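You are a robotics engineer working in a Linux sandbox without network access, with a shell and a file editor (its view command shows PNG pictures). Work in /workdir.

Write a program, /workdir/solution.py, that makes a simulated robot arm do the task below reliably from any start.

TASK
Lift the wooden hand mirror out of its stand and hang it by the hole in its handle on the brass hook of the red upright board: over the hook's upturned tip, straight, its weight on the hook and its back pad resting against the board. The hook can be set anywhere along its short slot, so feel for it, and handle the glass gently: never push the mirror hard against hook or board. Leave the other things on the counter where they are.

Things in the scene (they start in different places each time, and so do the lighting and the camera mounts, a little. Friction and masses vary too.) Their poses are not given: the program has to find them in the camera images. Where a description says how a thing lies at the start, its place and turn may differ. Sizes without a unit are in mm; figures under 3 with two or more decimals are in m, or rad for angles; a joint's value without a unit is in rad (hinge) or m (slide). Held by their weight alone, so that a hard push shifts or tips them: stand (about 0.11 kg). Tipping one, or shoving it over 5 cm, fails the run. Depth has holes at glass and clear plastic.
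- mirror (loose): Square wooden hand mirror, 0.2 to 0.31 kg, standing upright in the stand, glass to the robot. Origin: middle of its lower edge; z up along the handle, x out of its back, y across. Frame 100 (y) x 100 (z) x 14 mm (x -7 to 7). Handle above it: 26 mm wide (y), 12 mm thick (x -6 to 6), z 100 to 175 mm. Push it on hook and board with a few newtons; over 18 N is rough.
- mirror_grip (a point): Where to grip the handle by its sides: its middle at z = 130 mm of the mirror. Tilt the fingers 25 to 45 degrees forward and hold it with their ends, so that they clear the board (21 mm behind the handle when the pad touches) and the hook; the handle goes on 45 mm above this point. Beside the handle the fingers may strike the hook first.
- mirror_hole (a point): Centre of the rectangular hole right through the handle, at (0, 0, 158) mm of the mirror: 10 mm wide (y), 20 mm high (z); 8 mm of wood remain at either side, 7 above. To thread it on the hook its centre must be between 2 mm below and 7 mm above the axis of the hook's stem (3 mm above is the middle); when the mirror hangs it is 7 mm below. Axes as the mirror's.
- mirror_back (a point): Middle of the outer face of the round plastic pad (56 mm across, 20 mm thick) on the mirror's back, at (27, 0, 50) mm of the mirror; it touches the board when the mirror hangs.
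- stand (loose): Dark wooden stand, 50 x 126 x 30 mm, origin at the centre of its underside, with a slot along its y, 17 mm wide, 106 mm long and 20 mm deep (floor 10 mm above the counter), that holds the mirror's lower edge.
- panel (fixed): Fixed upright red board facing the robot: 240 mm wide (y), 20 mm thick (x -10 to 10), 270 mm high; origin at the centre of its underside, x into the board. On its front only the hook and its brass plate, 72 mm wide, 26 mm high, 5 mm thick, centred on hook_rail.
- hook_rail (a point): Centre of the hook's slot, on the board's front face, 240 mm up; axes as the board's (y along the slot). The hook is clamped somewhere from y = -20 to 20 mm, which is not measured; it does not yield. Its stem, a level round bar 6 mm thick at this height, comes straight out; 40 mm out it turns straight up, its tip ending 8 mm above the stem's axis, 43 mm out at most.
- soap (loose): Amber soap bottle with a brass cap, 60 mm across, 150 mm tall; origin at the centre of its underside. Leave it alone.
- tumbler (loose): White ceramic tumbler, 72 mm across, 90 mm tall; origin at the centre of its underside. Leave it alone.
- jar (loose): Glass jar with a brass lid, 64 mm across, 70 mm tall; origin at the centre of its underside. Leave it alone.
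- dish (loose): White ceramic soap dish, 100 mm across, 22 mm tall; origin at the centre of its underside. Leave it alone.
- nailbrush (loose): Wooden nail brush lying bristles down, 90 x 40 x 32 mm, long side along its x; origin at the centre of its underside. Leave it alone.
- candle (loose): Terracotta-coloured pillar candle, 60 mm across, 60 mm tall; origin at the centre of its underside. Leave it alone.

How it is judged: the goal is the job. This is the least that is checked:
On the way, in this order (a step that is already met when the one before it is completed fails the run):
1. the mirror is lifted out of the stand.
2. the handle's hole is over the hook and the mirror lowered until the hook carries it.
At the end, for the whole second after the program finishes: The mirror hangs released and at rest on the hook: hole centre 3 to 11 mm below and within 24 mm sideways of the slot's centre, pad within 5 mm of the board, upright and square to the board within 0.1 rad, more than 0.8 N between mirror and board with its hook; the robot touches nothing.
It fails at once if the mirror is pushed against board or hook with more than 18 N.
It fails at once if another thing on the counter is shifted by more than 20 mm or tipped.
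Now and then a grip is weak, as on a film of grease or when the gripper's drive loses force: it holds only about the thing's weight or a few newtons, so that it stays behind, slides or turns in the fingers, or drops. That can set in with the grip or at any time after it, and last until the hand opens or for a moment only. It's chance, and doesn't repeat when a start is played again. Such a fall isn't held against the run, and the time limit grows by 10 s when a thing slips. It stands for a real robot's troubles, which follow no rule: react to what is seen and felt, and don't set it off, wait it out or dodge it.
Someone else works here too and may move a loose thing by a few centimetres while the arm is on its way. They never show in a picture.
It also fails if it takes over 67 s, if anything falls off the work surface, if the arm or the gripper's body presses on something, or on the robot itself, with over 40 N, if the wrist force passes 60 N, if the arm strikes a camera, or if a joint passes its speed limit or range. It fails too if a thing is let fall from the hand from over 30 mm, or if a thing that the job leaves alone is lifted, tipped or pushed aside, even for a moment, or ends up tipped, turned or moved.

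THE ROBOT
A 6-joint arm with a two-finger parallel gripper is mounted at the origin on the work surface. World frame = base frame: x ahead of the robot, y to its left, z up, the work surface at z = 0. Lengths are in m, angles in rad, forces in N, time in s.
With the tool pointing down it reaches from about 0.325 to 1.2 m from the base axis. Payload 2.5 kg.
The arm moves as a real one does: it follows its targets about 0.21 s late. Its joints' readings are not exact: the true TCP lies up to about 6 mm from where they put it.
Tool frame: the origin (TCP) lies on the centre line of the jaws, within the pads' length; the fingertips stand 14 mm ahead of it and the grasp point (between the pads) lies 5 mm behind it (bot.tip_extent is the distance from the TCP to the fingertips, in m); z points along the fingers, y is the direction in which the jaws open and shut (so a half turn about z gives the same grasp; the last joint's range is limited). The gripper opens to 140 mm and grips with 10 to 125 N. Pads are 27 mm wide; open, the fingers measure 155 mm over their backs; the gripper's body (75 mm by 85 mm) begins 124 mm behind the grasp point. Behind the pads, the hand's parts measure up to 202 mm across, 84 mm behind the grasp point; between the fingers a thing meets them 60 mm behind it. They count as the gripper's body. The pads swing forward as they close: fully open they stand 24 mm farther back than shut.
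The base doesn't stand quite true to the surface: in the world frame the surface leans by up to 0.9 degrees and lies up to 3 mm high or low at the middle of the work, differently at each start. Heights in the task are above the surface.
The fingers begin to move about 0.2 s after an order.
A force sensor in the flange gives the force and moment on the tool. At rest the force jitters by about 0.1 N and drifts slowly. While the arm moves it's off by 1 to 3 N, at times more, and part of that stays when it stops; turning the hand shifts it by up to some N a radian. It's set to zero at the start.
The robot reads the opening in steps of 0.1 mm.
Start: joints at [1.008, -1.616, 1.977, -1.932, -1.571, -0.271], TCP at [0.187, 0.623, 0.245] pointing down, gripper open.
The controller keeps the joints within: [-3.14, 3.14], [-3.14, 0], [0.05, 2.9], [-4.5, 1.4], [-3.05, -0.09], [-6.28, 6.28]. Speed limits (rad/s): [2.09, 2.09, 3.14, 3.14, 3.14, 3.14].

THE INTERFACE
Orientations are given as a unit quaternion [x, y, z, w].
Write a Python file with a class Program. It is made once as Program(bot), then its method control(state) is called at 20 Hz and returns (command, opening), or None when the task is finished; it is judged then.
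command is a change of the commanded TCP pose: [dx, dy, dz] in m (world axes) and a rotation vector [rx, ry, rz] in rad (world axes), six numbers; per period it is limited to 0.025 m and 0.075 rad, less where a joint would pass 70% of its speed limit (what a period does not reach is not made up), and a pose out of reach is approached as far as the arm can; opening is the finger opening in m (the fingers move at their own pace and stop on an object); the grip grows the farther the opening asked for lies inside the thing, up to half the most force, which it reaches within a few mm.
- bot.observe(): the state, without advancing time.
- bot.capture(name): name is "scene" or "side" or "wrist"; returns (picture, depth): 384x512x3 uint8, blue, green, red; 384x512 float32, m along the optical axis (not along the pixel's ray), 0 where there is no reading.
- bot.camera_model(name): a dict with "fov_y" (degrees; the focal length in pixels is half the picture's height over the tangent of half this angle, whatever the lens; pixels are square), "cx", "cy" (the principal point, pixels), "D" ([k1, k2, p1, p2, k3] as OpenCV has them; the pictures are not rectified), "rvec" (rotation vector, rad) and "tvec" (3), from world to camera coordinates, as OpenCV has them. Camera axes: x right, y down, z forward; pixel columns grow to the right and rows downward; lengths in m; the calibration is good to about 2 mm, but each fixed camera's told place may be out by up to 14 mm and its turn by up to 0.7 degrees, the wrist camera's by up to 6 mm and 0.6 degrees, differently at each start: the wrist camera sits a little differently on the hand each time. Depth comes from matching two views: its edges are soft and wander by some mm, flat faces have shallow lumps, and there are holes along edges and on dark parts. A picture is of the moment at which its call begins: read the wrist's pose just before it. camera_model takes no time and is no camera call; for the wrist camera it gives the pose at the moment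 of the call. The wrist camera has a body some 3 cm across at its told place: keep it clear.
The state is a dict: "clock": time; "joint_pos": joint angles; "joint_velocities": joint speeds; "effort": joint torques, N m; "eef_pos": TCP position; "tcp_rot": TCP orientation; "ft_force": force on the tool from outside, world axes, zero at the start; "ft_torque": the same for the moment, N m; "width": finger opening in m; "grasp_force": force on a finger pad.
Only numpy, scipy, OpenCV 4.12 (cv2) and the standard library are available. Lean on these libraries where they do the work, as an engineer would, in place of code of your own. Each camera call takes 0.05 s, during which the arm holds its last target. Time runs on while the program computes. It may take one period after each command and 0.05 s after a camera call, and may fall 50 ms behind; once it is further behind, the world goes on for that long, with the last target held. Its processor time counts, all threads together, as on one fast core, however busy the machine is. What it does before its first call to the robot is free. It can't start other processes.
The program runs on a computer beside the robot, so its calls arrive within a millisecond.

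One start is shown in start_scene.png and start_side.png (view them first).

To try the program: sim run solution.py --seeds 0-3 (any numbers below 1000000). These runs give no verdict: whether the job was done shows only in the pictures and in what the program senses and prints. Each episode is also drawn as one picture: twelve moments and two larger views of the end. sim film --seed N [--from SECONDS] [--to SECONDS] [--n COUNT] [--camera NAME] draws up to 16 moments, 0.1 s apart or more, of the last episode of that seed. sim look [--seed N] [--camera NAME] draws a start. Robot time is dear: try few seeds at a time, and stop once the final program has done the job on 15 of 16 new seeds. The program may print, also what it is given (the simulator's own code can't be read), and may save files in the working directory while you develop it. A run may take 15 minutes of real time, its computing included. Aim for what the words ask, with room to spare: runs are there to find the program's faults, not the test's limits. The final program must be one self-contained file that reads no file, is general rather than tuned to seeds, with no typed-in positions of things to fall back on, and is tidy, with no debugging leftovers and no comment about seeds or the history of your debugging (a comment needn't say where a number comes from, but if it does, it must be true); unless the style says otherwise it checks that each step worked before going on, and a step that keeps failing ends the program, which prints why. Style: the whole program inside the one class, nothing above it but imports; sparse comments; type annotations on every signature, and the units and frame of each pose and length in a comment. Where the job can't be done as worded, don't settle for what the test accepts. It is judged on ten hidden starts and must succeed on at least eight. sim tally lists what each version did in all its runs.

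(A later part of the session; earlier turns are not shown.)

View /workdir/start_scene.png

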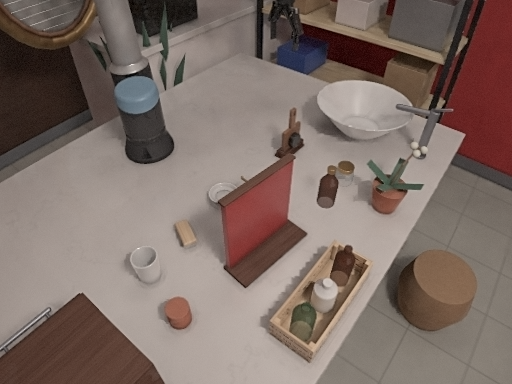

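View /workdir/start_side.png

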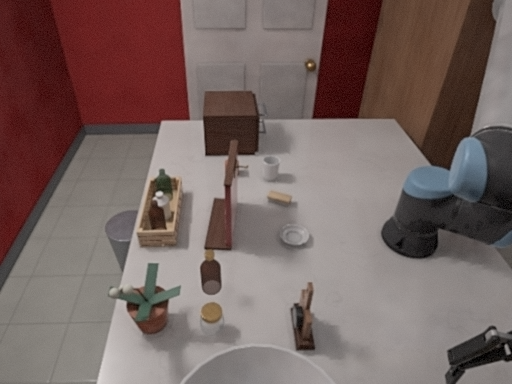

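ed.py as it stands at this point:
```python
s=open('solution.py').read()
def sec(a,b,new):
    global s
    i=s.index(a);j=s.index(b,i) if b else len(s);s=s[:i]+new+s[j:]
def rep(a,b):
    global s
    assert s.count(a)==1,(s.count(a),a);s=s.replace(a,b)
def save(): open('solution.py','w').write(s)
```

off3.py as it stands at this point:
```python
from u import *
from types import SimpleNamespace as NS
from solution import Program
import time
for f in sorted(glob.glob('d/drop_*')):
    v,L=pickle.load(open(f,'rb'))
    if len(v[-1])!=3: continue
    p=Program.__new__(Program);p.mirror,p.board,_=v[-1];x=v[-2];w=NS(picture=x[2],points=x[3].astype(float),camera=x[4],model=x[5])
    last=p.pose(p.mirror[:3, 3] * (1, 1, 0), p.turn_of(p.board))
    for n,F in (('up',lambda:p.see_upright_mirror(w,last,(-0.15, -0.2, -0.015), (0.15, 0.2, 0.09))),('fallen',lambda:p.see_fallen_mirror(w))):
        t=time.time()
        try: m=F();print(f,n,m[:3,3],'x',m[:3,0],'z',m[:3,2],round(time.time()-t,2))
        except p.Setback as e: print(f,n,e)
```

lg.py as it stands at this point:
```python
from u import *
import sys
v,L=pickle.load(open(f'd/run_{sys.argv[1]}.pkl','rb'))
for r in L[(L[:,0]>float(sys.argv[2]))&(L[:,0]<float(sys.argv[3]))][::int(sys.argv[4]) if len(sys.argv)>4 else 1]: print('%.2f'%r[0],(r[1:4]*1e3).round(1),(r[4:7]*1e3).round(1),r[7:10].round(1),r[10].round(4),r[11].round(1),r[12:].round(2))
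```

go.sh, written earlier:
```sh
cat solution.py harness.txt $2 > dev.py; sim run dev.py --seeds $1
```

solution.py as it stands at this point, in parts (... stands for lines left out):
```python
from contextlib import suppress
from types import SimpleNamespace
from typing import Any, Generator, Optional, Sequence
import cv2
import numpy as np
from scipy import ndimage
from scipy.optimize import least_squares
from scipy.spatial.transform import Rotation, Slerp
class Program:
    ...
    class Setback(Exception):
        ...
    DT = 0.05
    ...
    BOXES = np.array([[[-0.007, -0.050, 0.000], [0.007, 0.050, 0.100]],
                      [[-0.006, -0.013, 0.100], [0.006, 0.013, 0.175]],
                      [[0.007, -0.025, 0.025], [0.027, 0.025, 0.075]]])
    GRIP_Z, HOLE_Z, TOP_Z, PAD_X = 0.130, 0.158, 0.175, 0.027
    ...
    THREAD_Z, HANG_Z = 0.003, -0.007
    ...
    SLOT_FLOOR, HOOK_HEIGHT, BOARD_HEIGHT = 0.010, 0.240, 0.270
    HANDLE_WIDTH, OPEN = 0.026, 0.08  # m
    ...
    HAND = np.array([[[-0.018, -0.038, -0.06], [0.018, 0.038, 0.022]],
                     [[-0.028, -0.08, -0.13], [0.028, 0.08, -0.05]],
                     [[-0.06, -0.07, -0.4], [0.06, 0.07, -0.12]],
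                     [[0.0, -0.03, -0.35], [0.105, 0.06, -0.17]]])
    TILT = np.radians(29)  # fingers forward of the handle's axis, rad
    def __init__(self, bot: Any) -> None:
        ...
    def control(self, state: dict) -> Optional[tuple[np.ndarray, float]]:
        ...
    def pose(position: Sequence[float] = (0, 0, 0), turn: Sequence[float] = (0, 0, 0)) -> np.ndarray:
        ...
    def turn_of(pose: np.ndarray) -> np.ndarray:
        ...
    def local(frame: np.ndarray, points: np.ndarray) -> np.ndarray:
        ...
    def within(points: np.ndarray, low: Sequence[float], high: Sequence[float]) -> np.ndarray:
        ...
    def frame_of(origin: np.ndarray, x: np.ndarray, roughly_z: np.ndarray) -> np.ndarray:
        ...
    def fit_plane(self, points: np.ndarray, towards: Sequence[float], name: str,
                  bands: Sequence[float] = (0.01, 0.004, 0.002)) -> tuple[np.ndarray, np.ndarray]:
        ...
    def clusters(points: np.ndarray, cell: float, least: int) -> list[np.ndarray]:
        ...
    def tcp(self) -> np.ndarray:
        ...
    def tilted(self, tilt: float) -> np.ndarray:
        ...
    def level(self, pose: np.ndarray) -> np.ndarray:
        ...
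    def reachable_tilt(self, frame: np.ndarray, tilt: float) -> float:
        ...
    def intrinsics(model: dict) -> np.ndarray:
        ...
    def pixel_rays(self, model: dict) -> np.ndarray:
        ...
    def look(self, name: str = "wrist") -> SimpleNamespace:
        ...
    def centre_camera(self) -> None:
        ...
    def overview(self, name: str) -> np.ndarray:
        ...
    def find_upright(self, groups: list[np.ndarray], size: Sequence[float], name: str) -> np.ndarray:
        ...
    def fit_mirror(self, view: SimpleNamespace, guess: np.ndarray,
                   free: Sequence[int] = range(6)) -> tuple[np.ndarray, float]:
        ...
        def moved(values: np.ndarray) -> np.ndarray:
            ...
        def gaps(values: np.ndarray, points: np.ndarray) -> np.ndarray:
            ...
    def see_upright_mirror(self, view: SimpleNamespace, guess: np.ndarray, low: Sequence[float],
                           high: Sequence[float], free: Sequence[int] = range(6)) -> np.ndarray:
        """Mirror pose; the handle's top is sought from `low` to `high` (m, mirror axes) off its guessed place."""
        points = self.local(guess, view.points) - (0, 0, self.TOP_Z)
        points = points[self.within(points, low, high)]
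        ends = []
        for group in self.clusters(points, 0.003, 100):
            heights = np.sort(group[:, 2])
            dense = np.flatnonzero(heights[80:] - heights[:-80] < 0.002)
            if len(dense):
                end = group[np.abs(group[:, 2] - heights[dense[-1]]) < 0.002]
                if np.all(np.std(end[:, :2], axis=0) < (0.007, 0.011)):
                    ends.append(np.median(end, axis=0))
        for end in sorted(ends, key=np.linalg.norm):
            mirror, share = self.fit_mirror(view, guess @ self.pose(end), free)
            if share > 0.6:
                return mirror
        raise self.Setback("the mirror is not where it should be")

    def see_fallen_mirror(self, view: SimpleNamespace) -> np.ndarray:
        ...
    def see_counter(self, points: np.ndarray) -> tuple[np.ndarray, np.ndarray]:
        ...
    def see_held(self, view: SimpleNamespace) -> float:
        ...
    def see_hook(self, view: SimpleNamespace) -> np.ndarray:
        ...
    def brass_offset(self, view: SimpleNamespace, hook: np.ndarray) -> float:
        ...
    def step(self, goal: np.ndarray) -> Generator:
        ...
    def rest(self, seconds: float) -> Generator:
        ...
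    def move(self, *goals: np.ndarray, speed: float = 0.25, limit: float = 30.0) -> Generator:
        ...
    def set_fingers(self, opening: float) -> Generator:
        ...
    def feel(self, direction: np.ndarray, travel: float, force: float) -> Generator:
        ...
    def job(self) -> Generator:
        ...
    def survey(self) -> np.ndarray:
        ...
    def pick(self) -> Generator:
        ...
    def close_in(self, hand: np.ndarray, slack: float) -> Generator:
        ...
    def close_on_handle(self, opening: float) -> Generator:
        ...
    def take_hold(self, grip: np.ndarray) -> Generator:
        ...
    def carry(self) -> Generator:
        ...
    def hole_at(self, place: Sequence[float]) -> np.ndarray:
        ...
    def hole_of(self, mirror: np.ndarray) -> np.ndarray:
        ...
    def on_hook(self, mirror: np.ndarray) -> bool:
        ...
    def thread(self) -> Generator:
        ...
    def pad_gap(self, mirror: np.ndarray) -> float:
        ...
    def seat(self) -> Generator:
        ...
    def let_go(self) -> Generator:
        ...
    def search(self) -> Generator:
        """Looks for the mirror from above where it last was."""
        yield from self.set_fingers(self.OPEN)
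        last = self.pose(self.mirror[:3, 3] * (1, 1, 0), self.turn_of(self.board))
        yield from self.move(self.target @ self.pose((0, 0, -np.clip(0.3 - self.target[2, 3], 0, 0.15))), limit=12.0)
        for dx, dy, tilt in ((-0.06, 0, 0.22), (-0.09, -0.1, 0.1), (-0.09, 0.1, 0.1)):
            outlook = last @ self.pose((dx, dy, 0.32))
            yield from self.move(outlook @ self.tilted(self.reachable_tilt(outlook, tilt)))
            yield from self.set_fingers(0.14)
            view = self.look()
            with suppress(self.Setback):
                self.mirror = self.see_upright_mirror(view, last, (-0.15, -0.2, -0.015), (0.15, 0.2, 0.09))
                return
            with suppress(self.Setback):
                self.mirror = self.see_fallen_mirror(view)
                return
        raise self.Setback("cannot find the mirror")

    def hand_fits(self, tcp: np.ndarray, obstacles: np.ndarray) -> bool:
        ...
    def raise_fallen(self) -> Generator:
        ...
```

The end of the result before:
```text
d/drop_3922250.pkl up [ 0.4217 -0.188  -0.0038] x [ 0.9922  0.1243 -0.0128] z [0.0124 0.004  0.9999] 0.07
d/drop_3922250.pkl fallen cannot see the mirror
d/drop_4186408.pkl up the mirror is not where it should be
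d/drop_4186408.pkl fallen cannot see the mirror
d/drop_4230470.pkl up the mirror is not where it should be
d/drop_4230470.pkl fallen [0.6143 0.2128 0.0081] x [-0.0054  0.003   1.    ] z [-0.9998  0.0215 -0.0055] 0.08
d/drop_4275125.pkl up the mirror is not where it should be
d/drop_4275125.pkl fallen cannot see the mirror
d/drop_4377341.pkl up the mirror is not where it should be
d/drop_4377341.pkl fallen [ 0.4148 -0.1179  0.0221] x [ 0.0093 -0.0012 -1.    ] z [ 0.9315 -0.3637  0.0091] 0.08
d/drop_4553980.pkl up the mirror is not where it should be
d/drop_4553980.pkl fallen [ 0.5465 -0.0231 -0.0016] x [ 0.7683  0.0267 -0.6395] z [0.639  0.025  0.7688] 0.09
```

```bash
cd /workdir; python3 - <<'E'
from ed import *
rep('self.clusters(points, 0.003, 100)','self.clusters(points, 0.003, 60)')
rep('heights[80:] - heights[:-80]','heights[50:] - heights[:-50]')
rep('(dx, dy, 0.32)','(dx, dy, 0.3)')
save()
E
python3 off3.py; sh go.sh 30-35 inj_drop.txt | grep -v -e drawn -e print
```

```text
d/drop_3922250.pkl up [ 0.4217 -0.188  -0.0038] x [ 0.9922  0.1243 -0.0128] z [0.0124 0.004  0.9999] 0.07
d/drop_3922250.pkl fallen cannot see the mirror
d/drop_4186408.pkl up [ 0.6118 -0.2327 -0.0023] x [ 0.9963 -0.0851 -0.0142] z [0.0146 0.0049 0.9999] 0.04
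d/drop_4186408.pkl fallen cannot see the mirror
d/drop_4230470.pkl up the mirror is not where it should be
d/drop_4230470.pkl fallen [0.6143 0.2128 0.0081] x [-0.0054  0.003   1.    ] z [-0.9998  0.0215 -0.0055] 0.09
d/drop_4275125.pkl up [ 0.4612 -0.0378 -0.0069] x [ 0.998   0.0631 -0.0107] z [0.009  0.0275 0.9996] 0.05
d/drop_4275125.pkl fallen cannot see the mirror
d/drop_4377341.pkl up the mirror is not where it should be
d/drop_4377341.pkl fallen [ 0.4148 -0.1179  0.0221] x [ 0.0093 -0.0012 -1.    ] z [ 0.9315 -0.3637  0.0091] 0.08
d/drop_4553980.pkl up the mirror is not where it should be
d/drop_4553980.pkl fallen [ 0.5465 -0.0231 -0.0016] x [ 0.7683  0.0267 -0.6395] z [0.639  0.025  0.7688] 0.1
seed 30: stopped at 19.37 s: the arm or the gripper's body pressed on something with over 40 N (gripper body on panel_c0) (19.37 s, 0.07 s of it while the program computed)
  peaks (forces smoothed over 0.04 s; joint_speed as a share of its limit): {'wrist_N': 50.71, 'joint_speed': 0.4}
    tag 4377341
    3.02 fit [0.4997 0.1084 0.0026] [-0.0016  0.0023 -0.0471] 0.86
    4.38 fit [0.4995 0.1096 0.0026] [-0.0085 -0.0046 -0.0468] 0.89
    5.53 fit [0.4991 0.1092 0.0024] [-0.0081 -0.0052 -0.0576] 0.88
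    6.28 held [0.0003 0.     0.1302] pitch 0.004 moved 0.0003 share 0.88
    6.38 GF 61.14394874863379 0.023968
    6.42 GF 44.83515014173463 0.024528
    6.47 GF 24.779932647943497 0.0252
    6.72 GF 62.30507787414499 0.023968
    7.38 held [0.0003 0.     0.1325] pitch 0.002 moved 0.0023 share 0.89
    The grip is weak; gripping again.
    9.32 fit [0.4989 0.1121 0.0025] [-0.0029 -0.0072 -0.0571] 0.88
    10.07 held [0.0004 0.     0.1298] pitch 0.007 moved 0.0003 share 0.88
    11.18 held [0.0003 0.     0.1299] pitch 0.004 moved 0.0001 share 0.89
    12.53 held [0.0003 0.     0.1299] pitch 0.003 moved 0.0000 share 0.89
    13.82 GF 0.0019575559895201877 0.026096
    Setback: the mirror slipped out of the fingers.
    18.07 fit [ 0.5381 -0.0575  0.0236] [-0.0037  1.5549 -0.0037] 0.89
seed 31: ran (47.26 s, 0.21 s of it while the program computed)
  peaks (forces smoothed over 0.04 s; joint_speed as a share of its limit): {'wrist_N': 5.64, 'joint_speed': 0.52}
    tag 3967153
    2.40 fit [0.3963 0.2728 0.0081] [-0.001  -0.0064  0.251 ] 0.86
    3.75 fit [0.3945 0.2731 0.0087] [-0.0148 -0.0024  0.241 ] 0.89
    4.90 fit [0.394  0.2729 0.0092] [-0.0135 -0.0016  0.232 ] 0.9
    5.65 held [0.0005 0.     0.1294] pitch -0.003 moved 0.0008 share 0.91
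    5.75 GF 60.76615319764642 0.024528
    6.75 held [0.0004 0.     0.1295] pitch -0.003 moved 0.0001 share 0.93
    8.05 held [0.0005 0.     0.1294] pitch -0.001 moved 0.0000 share 0.91
    10.95 GF 1.157600898295641 0.026208
    Setback: the mirror slipped out of the fingers.
    15.20 fit [ 0.4849 -0.1931 -0.0013] [-0.0368  0.5672  0.0773] 0.91
    Setback: there is no room to grip the fallen mirror.
    18.45 fit [ 0.4846 -0.1949 -0.0006] [-0.0447  0.5801  0.0813] 0.88
    Setback: there is no room to grip the fallen mirror.
    21.55 fit [ 0.4842 -0.1942 -0.0005] [-0.0287  0.5826  0.0801] 0.9
    28.15 fit [ 0.4886 -0.1937 -0.0022] [-0.0004  0.0084  0.0838] 0.62
    28.15 fit [ 0.4818 -0.1942 -0.0018] [-0.0027  0.0633  0.0838] 0.86
    28.15 fit [ 0.4817 -0.1942 -0.0019] [-0.0027  0.0642  0.0838] 0.88
    28.15 fit [ 0.4818 -0.1942 -0.0018] [-0.0026  0.0631  0.0838] 0.9
    28.15 fit [ 0.4587 -0.1961  0.0013] [-0.0086  0.2058  0.0835] 0.57
    28.15 fit [ 0.43   -0.1985  0.0096] [-0.0159  0.3783  0.0828] 0.59
    28.15 fit [ 0.418  -0.199   0.0147] [-0.019   0.4528  0.0824] 0.67
    28.15 fit [ 0.3963 -0.2008  0.0273] [-0.0252  0.6012  0.0813] 0.7
    28.41 GF 60.857391560204945 0.023968
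    29.81 held [-0.0057  0.      0.1314] pitch -0.042 moved 0.0004 share 0.89
    30.71 held [-0.0059  0.      0.1313] pitch -0.044 moved 0.0001 share 0.88
    30.71 hook [0.0073 0.0149 0.2388] [-0.0042 -0.0101 -0.0078] band -0.0001
    32.26 held [-0.0056  0.      0.1314] pitch -0.044 moved 0.0003 share 0.89
    32.26 hook [0.007  0.0149 0.2392] [-0.0046 -0.0101 -0.0089] band 0.0003
    40.31 feel True [-0.0263  0.0002  0.0025] [-1.4717 -0.1753 -0.0491] w 3.10
    40.31 held [-0.0054  0.      0.1314] pitch -0.041 moved 0.0002 share 0.80
    43.46 feel True [-0.0263  0.     -0.0072] [-1.4574 -0.3433  2.0362] w 3.10
    43.61 held [-0.0054  0.      0.1315] pitch -0.042 moved 0.0001 share 0.72
    45.91 fit [ 0.5571 -0.2225  0.0729] [-0.0005  0.0064 -0.0154] 0.84
    45.91 FINAL [-0.0261  0.0002 -0.0081] [0.0041 0.0165 0.0048] gap 0.0009
    The mirror hangs on the hook.
seed 32: ran (46.99 s, 0.19 s of it while the program computed)
  peaks (forces smoothed over 0.04 s; joint_speed as a share of its limit): {'wrist_N': 17.71, 'joint_speed': 0.32}
    tag 4230470
    3.16 fit [0.6586 0.1984 0.0116] [0.0053 0.0096 0.1473] 0.85
    4.46 fit [0.6584 0.1971 0.0121] [-0.0062  0.0079  0.1579] 0.91
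    5.61 fit [0.6581 0.1982 0.0124] [0.0007 0.0051 0.1514] 0.89
    6.36 held [0.0003 0.     0.1299] pitch 0.005 moved 0.0003 share 0.89
    6.46 GF 61.064487182023726 0.02408
    7.46 held [0.0003 0.     0.1299] pitch 0.002 moved 0.0001 share 0.90
    8.71 held [0.0004 0.     0.1298] pitch 0.002 moved 0.0001 share 0.88
    9.31 GF 0.0 0.026096
    Setback: the mirror slipped out of the fingers.
    13.56 fit [0.62   0.1861 0.0083] [ 0.1729 -1.5705  0.1765] 0.86
    20.46 feel True  [-1.8868  0.0203  3.1963] w 3.06
    26.11 fit [0.6876 0.2025 0.0039] [ 0.0585 -0.5238  0.2172] 0.82
    26.11 fit [ 0.6477  0.1933 -0.0246] [ 0.0288 -0.2576  0.2211] 0.25
    26.11 fit [ 0.6768  0.1999 -0.0048] [ 0.0569 -0.5101  0.2174] 0.85
    26.11 fit [0.667  0.1965 0.0128] [ 0.0567 -0.5081  0.2175] 0.81
    26.11 fit [0.667  0.1971 0.0129] [ 0.057  -0.5105  0.2174] 0.71
    26.11 fit [0.6671 0.1973 0.0129] [ 0.0571 -0.5115  0.2174] 0.66
    26.34 GF 60.88054096711858 0.023856
    27.79 held [ 0.0183 -0.      0.1398] pitch -0.406 moved 0.0231 share 0.75
    31.44 held [ 0.0184 -0.      0.1413] pitch -0.414 moved 0.0016 share 0.83
    31.44 hook [0.0064 0.0048 0.2418] [ 0.0017 -0.0058  0.0074] band 0.0001
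    32.89 held [ 0.0183 -0.      0.1416] pitch -0.415 moved 0.0003 share 0.72
    Setback: cannot see the hook.
    34.94 held [ 0.0183 -0.      0.1415] pitch -0.412 moved 0.0001 share 0.79
    35.69 held [ 0.0181 -0.      0.1414] pitch -0.410 moved 0.0003 share 0.77
    35.69 hook [0.0066 0.0048 0.2418] [ 0.0017 -0.0045  0.0093] band -0.0001
    37.14 held [ 0.0183 -0.      0.1415] pitch -0.413 moved 0.0003 share 0.71
    Setback: cannot see the hook.
    39.19 held [ 0.0182 -0.      0.1414] pitch -0.414 moved 0.0001 share 0.76
    39.94 held [ 0.0181 -0.      0.1415] pitch -0.407 moved 0.0003 share 0.80
    39.94 hook [0.0066 0.0047 0.2418] [ 0.0016 -0.0047  0.0072] band -0.0001
    41.39 held [ 0.0183 -0.      0.1417] pitch -0.410 moved 0.0004 share 0.69
    Setback: cannot see the hook.
    43.44 held [ 0.0183 -0.      0.1415] pitch -0.411 moved 0.0002 share 0.78
    44.19 held [ 0.0182 -0.      0.1415] pitch -0.410 moved 0.0001 share 0.78
    44.19 hook [0.0065 0.0048 0.2418] [ 0.0017 -0.0041  0.0089] band -0.0001
    45.64 held [ 0.0181 -0.      0.1415] pitch -0.413 moved 0.0000 share 0.71
    Setback: cannot see the hook.
    Giving up: too many setbacks.
seed 33: ran (39.72 s, 0.12 s of it while the program computed)
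  peaks (forces smoothed over 0.04 s; joint_speed as a share of its limit): {'wrist_N': 6.05, 'joint_speed': 0.45}
    tag 4365240
    2.92 fit [0.5298 0.2649 0.0093] [-0.0024  0.0188 -0.1591] 0.89
    4.22 fit [0.5296 0.2644 0.0094] [-0.0018  0.0174 -0.1512] 0.9
    5.37 fit [0.5293 0.2642 0.0094] [-0.0024  0.0161 -0.1568] 0.88
    6.12 held [0.0001 0.     0.1301] pitch -0.002 moved 0.0001 share 0.90
    6.22 GF 60.80532497042441 0.02464
    7.22 held [0.     0.     0.1301] pitch -0.003 moved 0.0001 share 0.91
    8.52 held [0.     0.     0.1302] pitch -0.002 moved 0.0001 share 0.91
    11.32 GF 1.2124949783901684 0.026208
    Setback: the mirror is not where it should be.
    Setback: the mirror slipped out of the fingers.
    15.62 fit [ 0.4798 -0.2676 -0.0005] [-0.0061  0.0236 -0.0001] 0.73
    16.62 fit [ 0.4777 -0.2631  0.0006] [0.002  0.0278 0.0014] 0.83
    17.87 fit [ 0.4784 -0.2633  0.0007] [-0.0016  0.0209 -0.0033] 0.9
    19.02 fit [ 0.4782 -0.2642  0.001 ] [-0.0005  0.0234 -0.0062] 0.9
    19.77 held [-0.0004  0.      0.1298] pitch -0.003 moved 0.0004 share 0.92
    19.87 GF 61.19906527834246 0.02464
    20.87 held [-0.0003  0.      0.1298] pitch 0.003 moved 0.0000 share 0.91
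    22.27 held [-0.0005  0.      0.1297] pitch -0.003 moved 0.0001 share 0.91
    23.17 held [0.     0.     0.1299] pitch -0.003 moved 0.0005 share 0.92
    23.17 hook [0.0089 0.0027 0.2398] [-0.0031  0.0131  0.0053] band 0.0007
    24.67 held [-0.0003  0.      0.1299] pitch 0.001 moved 0.0005 share 0.92
    24.67 hook [0.0087 0.0026 0.2398] [-0.0033  0.0103  0.0055] band -0.0002
    32.77 feel True [-0.0259  0.0002  0.0024] [-1.737  -0.3134 -0.3326] w 3.07
    32.77 held [0.0002 0.     0.1299] pitch 0.003 moved 0.0005 share 0.82
    35.87 feel True [-0.0263  0.0001 -0.0072] [-2.4893 -0.5478  2.0436] w 3.07
    36.02 held [0.0002 0.     0.1299] pitch -0.001 moved 0.0001 share 0.74
    38.32 fit [ 0.5537 -0.2226  0.0745] [-0.015   0.0257 -0.0777] 0.84
    38.32 FINAL [-0.0262  0.0014 -0.0076] [-0.0127  0.0148  0.0014] gap 0.0008
    The mirror hangs on the hook.
seed 34: ran (38.4 s)
  peaks (forces smoothed over 0.04 s; joint_speed as a share of its limit): {'wrist_N': 6.26, 'joint_speed': 0.37}
    tag 4553980
    2.95 fit [0.5533 0.1612 0.0042] [-0.0121  0.0193  0.0081] 0.88
    4.30 fit [0.5533 0.1621 0.0048] [-0.0118  0.0136  0.0007] 0.89
    5.45 fit [0.5527 0.1635 0.0051] [-0.0065  0.0164  0.0088] 0.88
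    6.20 held [0.0001 0.     0.13  ] pitch 0.005 moved 0.0000 share 0.85
    6.30 GF 60.81785530081439 0.023744
    7.30 held [0.0002 0.     0.13  ] pitch -0.001 moved 0.0003 share 0.87
    8.65 held [0.0003 0.     0.13  ] pitch 0.004 moved 0.0001 share 0.88
    10.05 GF 0.0005520566327277265 0.026096
    Setback: the mirror slipped out of the fingers.
    14.30 fit [ 0.5582 -0.0234 -0.0059] [-0.0013  0.0262  0.0884] 0.74
    15.35 fit [ 0.5595 -0.0259 -0.0064] [-0.019   0.0165  0.0757] 0.89
    16.65 fit [ 0.5592 -0.024  -0.0063] [-0.0059  0.0141  0.0679] 0.88
    17.80 fit [ 0.5584 -0.0237 -0.006 ] [-0.0132  0.0184  0.0765] 0.88
    18.55 held [-0.0001  0.      0.1298] pitch 0.006 moved 0.0003 share 0.86
    18.65 GF 60.982070905551495 0.023744
    19.65 held [0.0001 0.     0.1298] pitch 0.006 moved 0.0002 share 0.86
    21.10 held [0.     0.     0.1297] pitch 0.009 moved 0.0002 share 0.88
    22.15 held [0.0002 0.     0.1297] pitch 0.005 moved 0.0004 share 0.87
    22.15 hook [ 0.0012 -0.0071  0.2333] [-0.0088  0.0079 -0.0059] band -0.0001
    23.55 held [0.0002 0.     0.1297] pitch 0.003 moved 0.0000 share 0.86
    23.55 hook [ 0.0007 -0.0069  0.2334] [-0.0088  0.004  -0.0032] band 0.0001
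    31.50 feel True [-0.0265  0.0001  0.0025] [-1.424  -0.4738  0.004 ] w 2.86
    31.50 held [0.0004 0.     0.1298] pitch 0.001 moved 0.0002 share 0.77
    34.60 feel True [-0.0266  0.     -0.0071] [-1.9452 -0.5151  2.3128] w 2.86
    34.75 held [0.0005 0.     0.1298] pitch 0.005 moved 0.0000 share 0.79
    37.05 fit [ 0.6377 -0.1035  0.0679] [-0.011   0.0227  0.0564] 0.85
    37.05 FINAL [-0.0261  0.0009 -0.0077] [-0.0017  0.0189  0.0132] gap 0.0011
    The mirror hangs on the hook.
seed 35: ran (40.97 s, 0.07 s of it while the program computed)
  peaks (forces smoothed over 0.04 s; joint_speed as a share of its limit): {'wrist_N': 5.7, 'joint_speed': 0.48}
    tag 4322564
    3.12 fit [0.5017 0.1133 0.0024] [0.008  0.0108 0.158 ] 0.86
    4.47 fit [0.5014 0.1118 0.003 ] [0.002  0.0135 0.1666] 0.89
    5.62 fit [0.5016 0.11   0.0035] [-0.0003  0.0102  0.1559] 0.89
    6.37 held [0.0002 0.     0.1295] pitch -0.000 moved 0.0006 share 0.87
    6.47 GF 60.82522520704629 0.02408
    7.47 held [0.0003 0.     0.1295] pitch 0.002 moved 0.0001 share 0.87
    8.82 held [0.0003 0.     0.1295] pitch 0.002 moved 0.0001 share 0.89
    10.72 held [0.0004 0.     0.1295] pitch -0.001 moved 0.0002 share 0.88
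    10.72 hook [ 0.0003 -0.0093  0.2317] [0.0036 0.0076 0.0048] band 0.0002
    11.82 GF 0.35160408820956945 0.026096
    Setback: the mirror is not where it should be.
    Setback: the mirror slipped out of the fingers.
    16.07 fit [ 0.5721 -0.0863 -0.009 ] [0.0062 0.0199 0.0727] 0.75
    17.07 fit [ 0.5743 -0.0858 -0.0092] [0.0101 0.0169 0.0591] 0.88
    18.37 fit [ 0.5742 -0.0861 -0.0087] [0.0074 0.0135 0.0679] 0.89
    19.52 fit [ 0.5743 -0.0871 -0.0079] [0.0016 0.0119 0.0548] 0.89
    20.27 held [0.0001 0.     0.1294] pitch 0.001 moved 0.0006 share 0.85
    20.37 GF 60.79729959150427 0.02408
    21.37 held [-0.0001  0.      0.1295] pitch -0.002 moved 0.0001 share 0.86
    23.97 held [-0.      0.      0.1293] pitch 0.004 moved 0.0002 share 0.88
    24.72 held [-0.0001  0.      0.1295] pitch 0.002 moved 0.0002 share 0.89
    24.72 hook [ 0.0002 -0.0092  0.2317] [0.0035 0.0069 0.0056] band 0.0003
    26.12 held [-0.0001  0.      0.1295] pitch 0.005 moved 0.0001 share 0.88
    26.12 hook [-0.0003 -0.0097  0.2319] [0.0036 0.0049 0.0018] band 0.0001
    33.97 feel True [-0.0268  0.0001  0.0026] [-1.0709  0.1532 -0.17  ] w 2.48
    33.97 held [0.0002 0.     0.1295] pitch -0.000 moved 0.0005 share 0.78
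    37.17 feel True [-0.0272  0.     -0.0074] [-1.1464 -0.0563  2.4701] w 2.48
    37.32 held [0.0001 0.     0.1295] pitch 0.000 moved 0.0001 share 0.73
    39.62 fit [ 0.5997 -0.092   0.0662] [-0.0156  0.0128  0.1361] 0.85
    39.62 FINAL [-0.0269  0.0014 -0.0079] [-0.0182  0.0089 -0.0021] gap 0.0009
    The mirror hangs on the hook.
6 run
```

View /workdir/pics/film_46_30.png

```bash
cd /workdir; ls -t pics | head -6; python3 lg.py 4230470 20 26.5 3;  python3 lg.py 4377341 18 26.5 3
```

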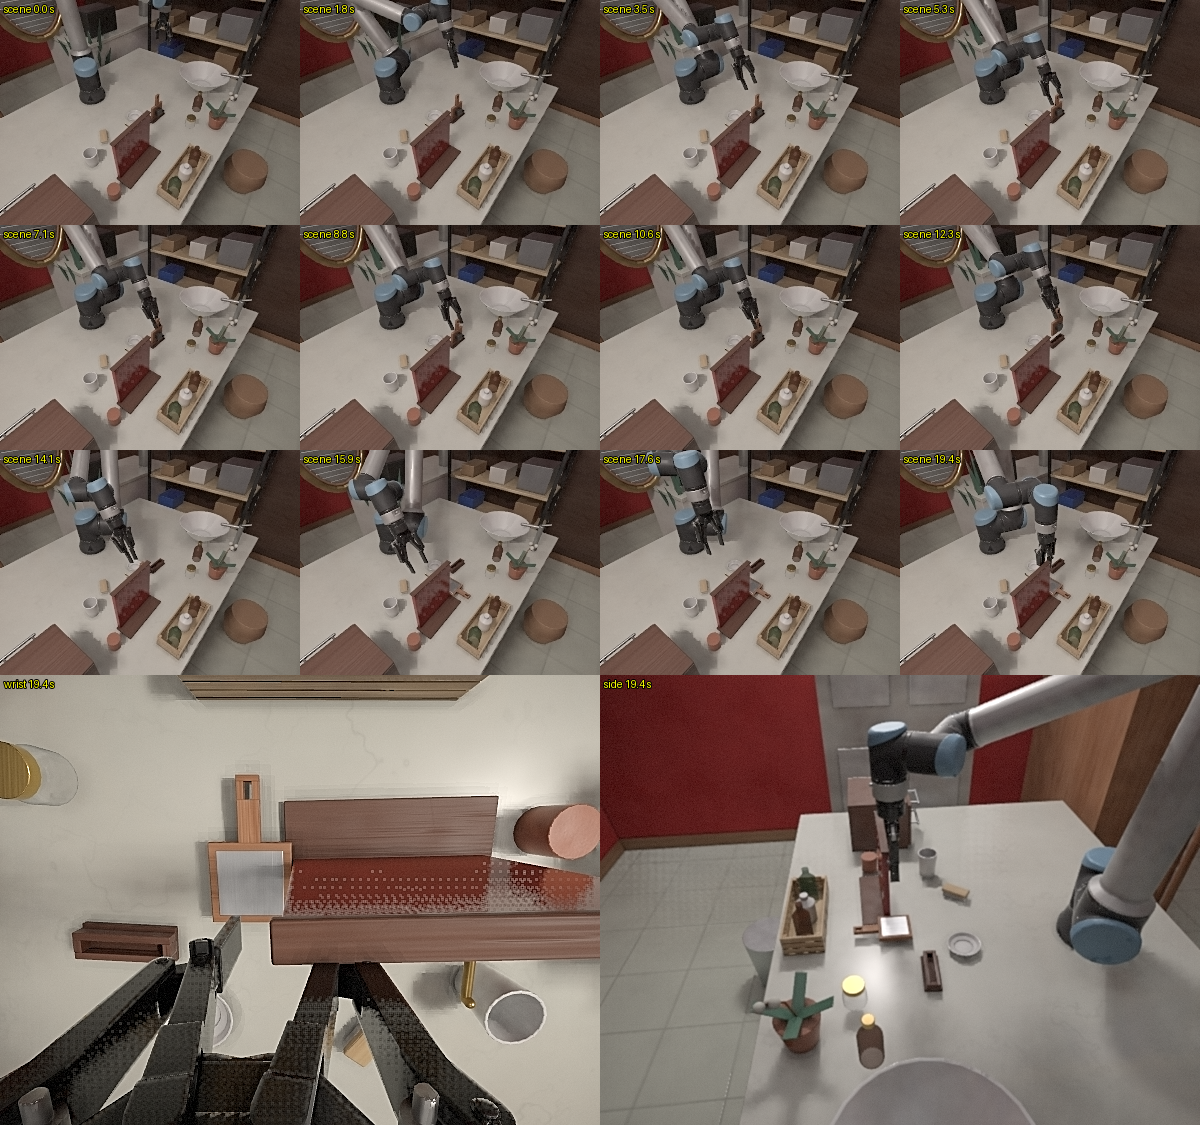

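```text
film_46_35.png
film_46_34.png
film_46_33.png
film_46_32.png
film_46_31.png
film_46_30.png
20.01 [493.3 157.4  12.1] [493.3 157.4  11.3] [-1.8  1.7  0.7] 0.05 0.0 [-0.01 -0.01  0.03]
20.16 [493.4 157.3  11.8] [493.3 157.4  11.9] [-11.2   1.6  17.9] 0.0501 8.9 [-0.65  3.08 -0.2 ]
20.31 [493.3 157.4  11.9] [493.3 157.4  11.9] [-5.4  1.8  6.5] 0.05 3.1 [-0.23  1.11 -0.05]
20.46 [493.3 157.4  12. ] [493.3 157.4  11.9] [-3.8  1.6  3.6] 0.05 1.7 [-0.12  0.56 -0.01]
20.61 [493.3 157.4  12. ] [493.3 157.4  13.5] [-2.3  2.   0.3] 0.05 0.0 [-0.   -0.    0.03]
20.76 [493.2 157.4  13.1] [493.3 157.4  15.7] [-2.4  2.1  0.2] 0.05 0.0 [-0.01  0.    0.03]
20.91 [493.3 157.4  14.9] [493.3 157.4  15.9] [-2.3  1.2 -0.5] 0.05 0.0 [-0.01 -0.01  0.01]
21.06 [493.3 157.4  15.7] [493.3 157.4  15.9] [-2.2  1.9 -0.2] 0.05 0.0 [-0.01  0.01  0.03]
21.21 [493.3 157.4  15.9] [493.3 157.4  15.9] [-2.3  1.8 -0.1] 0.05 0.0 [-0.01 -0.    0.03]
21.36 [493.2 157.4  15.9] [493.3 157.4  15.9] [-2.3  1.6 -0.1] 0.05 0.0 [-0.01  0.01  0.03]
21.51 [493.5 157.4  16.1] [493.3 157.4  15.9] [-3.8  1.7  8.7] 0.0222 62.5 [0.07 0.59 0.06]
21.66 [493.6 157.4  16.2] [493.3 157.4  15.9] [-3.6  1.9  6.3] 0.0222 62.3 [0.05 0.43 0.04]
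21.81 [493.6 157.4  16.2] [493.3 157.4  15.9] [-3.5  1.8  6.3] 0.0222 62.3 [0.06 0.41 0.05]
21.96 [493.3 157.4  16. ] [493.3 157.4  15.9] [-2.5  1.8  1.2] 0.0256 6.0 [-0.02  0.13  0.03]
22.11 [493.3 157.4  16. ] [493.3 157.4  15.9] [-2.4  1.8  1.1] 0.0256 6.0 [-0.02  0.14  0.02]
22.26 [493.3 157.4  15.9] [493.3 157.4  15.9] [-2.1  1.7  0.5] 0.0258 4.6 [-0.01  0.05  0.03]
22.41 [493.3 157.4  16. ] [493.3 157.4  15.9] [-2.2  1.9  0.6] 0.0258 4.6 [-0.01  0.04  0.02]
22.56 [493.3 157.4  16. ] [493.3 157.4  15.9] [-2.2  1.9  0.6] 0.0258 4.6 [-0.02  0.05  0.03]
22.71 [493.3 157.4  15.9] [493.3 157.4  16.1] [-2.2  1.8  0.4] 0.0258 4.6 [-0.02  0.05  0.03]
22.86 [493.2 157.3  16.2] [493.4 157.4  18.9] [-1.5  2.1 -1.6] 0.0258 4.4 [-0.09 -0.03  0.02]
23.01 [493.2 157.4  18.3] [493.7 157.5  24.9] [-2.1  2.2 -2. ] 0.0258 4.3 [-0.01  0.03  0.05]
23.16 [493.5 157.5  23.2] [494.1 157.6  33.4] [-2.   2.3 -2.4] 0.0258 4.3 [-0.06  0.06  0.04]
23.31 [493.9 157.6  30.8] [495.8 158.   44.1] [-2.8  1.4 -2.6] 0.0258 4.3 [-0.07  0.14  0.03]
23.46 [495.3 157.9  40.7] [498.4 158.6  56.6] [-1.5  1.3 -1.4] 0.0258 4.2 [-0.09  0.2   0.02]
23.61 [497.8 158.4  52.4] [503.4 159.7  69.9] [-2.8  2.2 -3.2] 0.0258 4.2 [-0.12  0.32  0.02]
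23.76 [502.  159.4  65.3] [510.1 161.2  83.6] [-2.6  1.5 -3.1] 0.0258 4.2 [-0.14  0.44  0.01]
23.91 [508.1 160.8  78.8] [518.8 163.2  97. ] [-2.5  1.3 -2.4] 0.0258 4.3 [-0.18  0.53  0.02]
24.06 [516.1 162.6  92.1] [529.2 165.5 109.4] [-3.1  1.4 -2.6] 0.0258 4.3 [-0.21  0.68  0.01]
24.21 [526.  164.8 104.6] [541.2 168.2 120.2] [-2.4  1.  -2. ] 0.0258 4.5 [-0.28  0.81  0.01]
24.36 [537.4 167.4 115.8] [554.2 171.2 128.8] [-2.9  2.4 -3.2] 0.0258 4.7 [-0.34  1.   -0.02]
24.51 [549.9 170.2 125.1] [567.4 174.2 135.4] [-3.7  1.7 -3.6] 0.0258 5.1 [-0.32  1.21 -0.  ]
24.66 [562.8 173.1 132.3] [580.  177.  140.1] [-2.8  2.4 -2.3] 0.0258 6.0 [-0.34  1.4   0.01]
24.81 [575.5 176.  137.7] [591.5 179.6 142.9] [-3.2  1.5 -4.1] 0.0258 6.1 [-0.37  1.46  0.01]
24.96 [587.3 178.7 141.2] [601.3 181.8 144.3] [-2.8  0.9 -4.4] 0.0258 6.2 [-0.39  1.6  -0.  ]
25.11 [597.5 181.  143.2] [608.8 183.5 144.8] [-3.1  0.2 -4.3] 0.0258 6.4 [-0.41  1.68  0.  ]
25.26 [605.7 182.8 144.1] [613.6 184.6 145.2] [-3.2  2.2 -3.4] 0.0258 6.6 [-0.44  1.74  0.  ]
25.41 [611.3 184.1 144.6] [615.3 185.  145.3] [-3.   1.9 -3.7] 0.0258 6.6 [-0.43  1.78  0.01]
25.56 [614.  184.7 144.9] [615.3 185.  145.3] [-4.5  1.7 -3.4] 0.0258 6.7 [-0.42  1.82  0.01]
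25.71 [614.9 184.9 145. ] [615.3 185.  145.3] [-3.8  1.5 -3.2] 0.0258 6.7 [-0.42  1.8   0.01]
25.86 [615.1 185.  145. ] [615.3 185.  145.3] [-4.2  1.5 -3.1] 0.0258 6.7 [-0.42  1.84  0.02]
26.01 [615.2 185.  145.1] [615.3 185.  145.3] [-3.9  1.4 -3.2] 0.0239 60.9 [-0.42  1.69  0.01]
26.34 [615.2 185.  145.1] [615.3 185.  145.8] [-3.9  1.6 -3. ] 0.0239 60.9 [-0.42  1.69  0.01]
26.49 [615.  185.  145.7] [615.3 185.  152.9] [-3.1  2.  -4.7] 0.0239 60.9 [-0.45  1.86  0.01]
```

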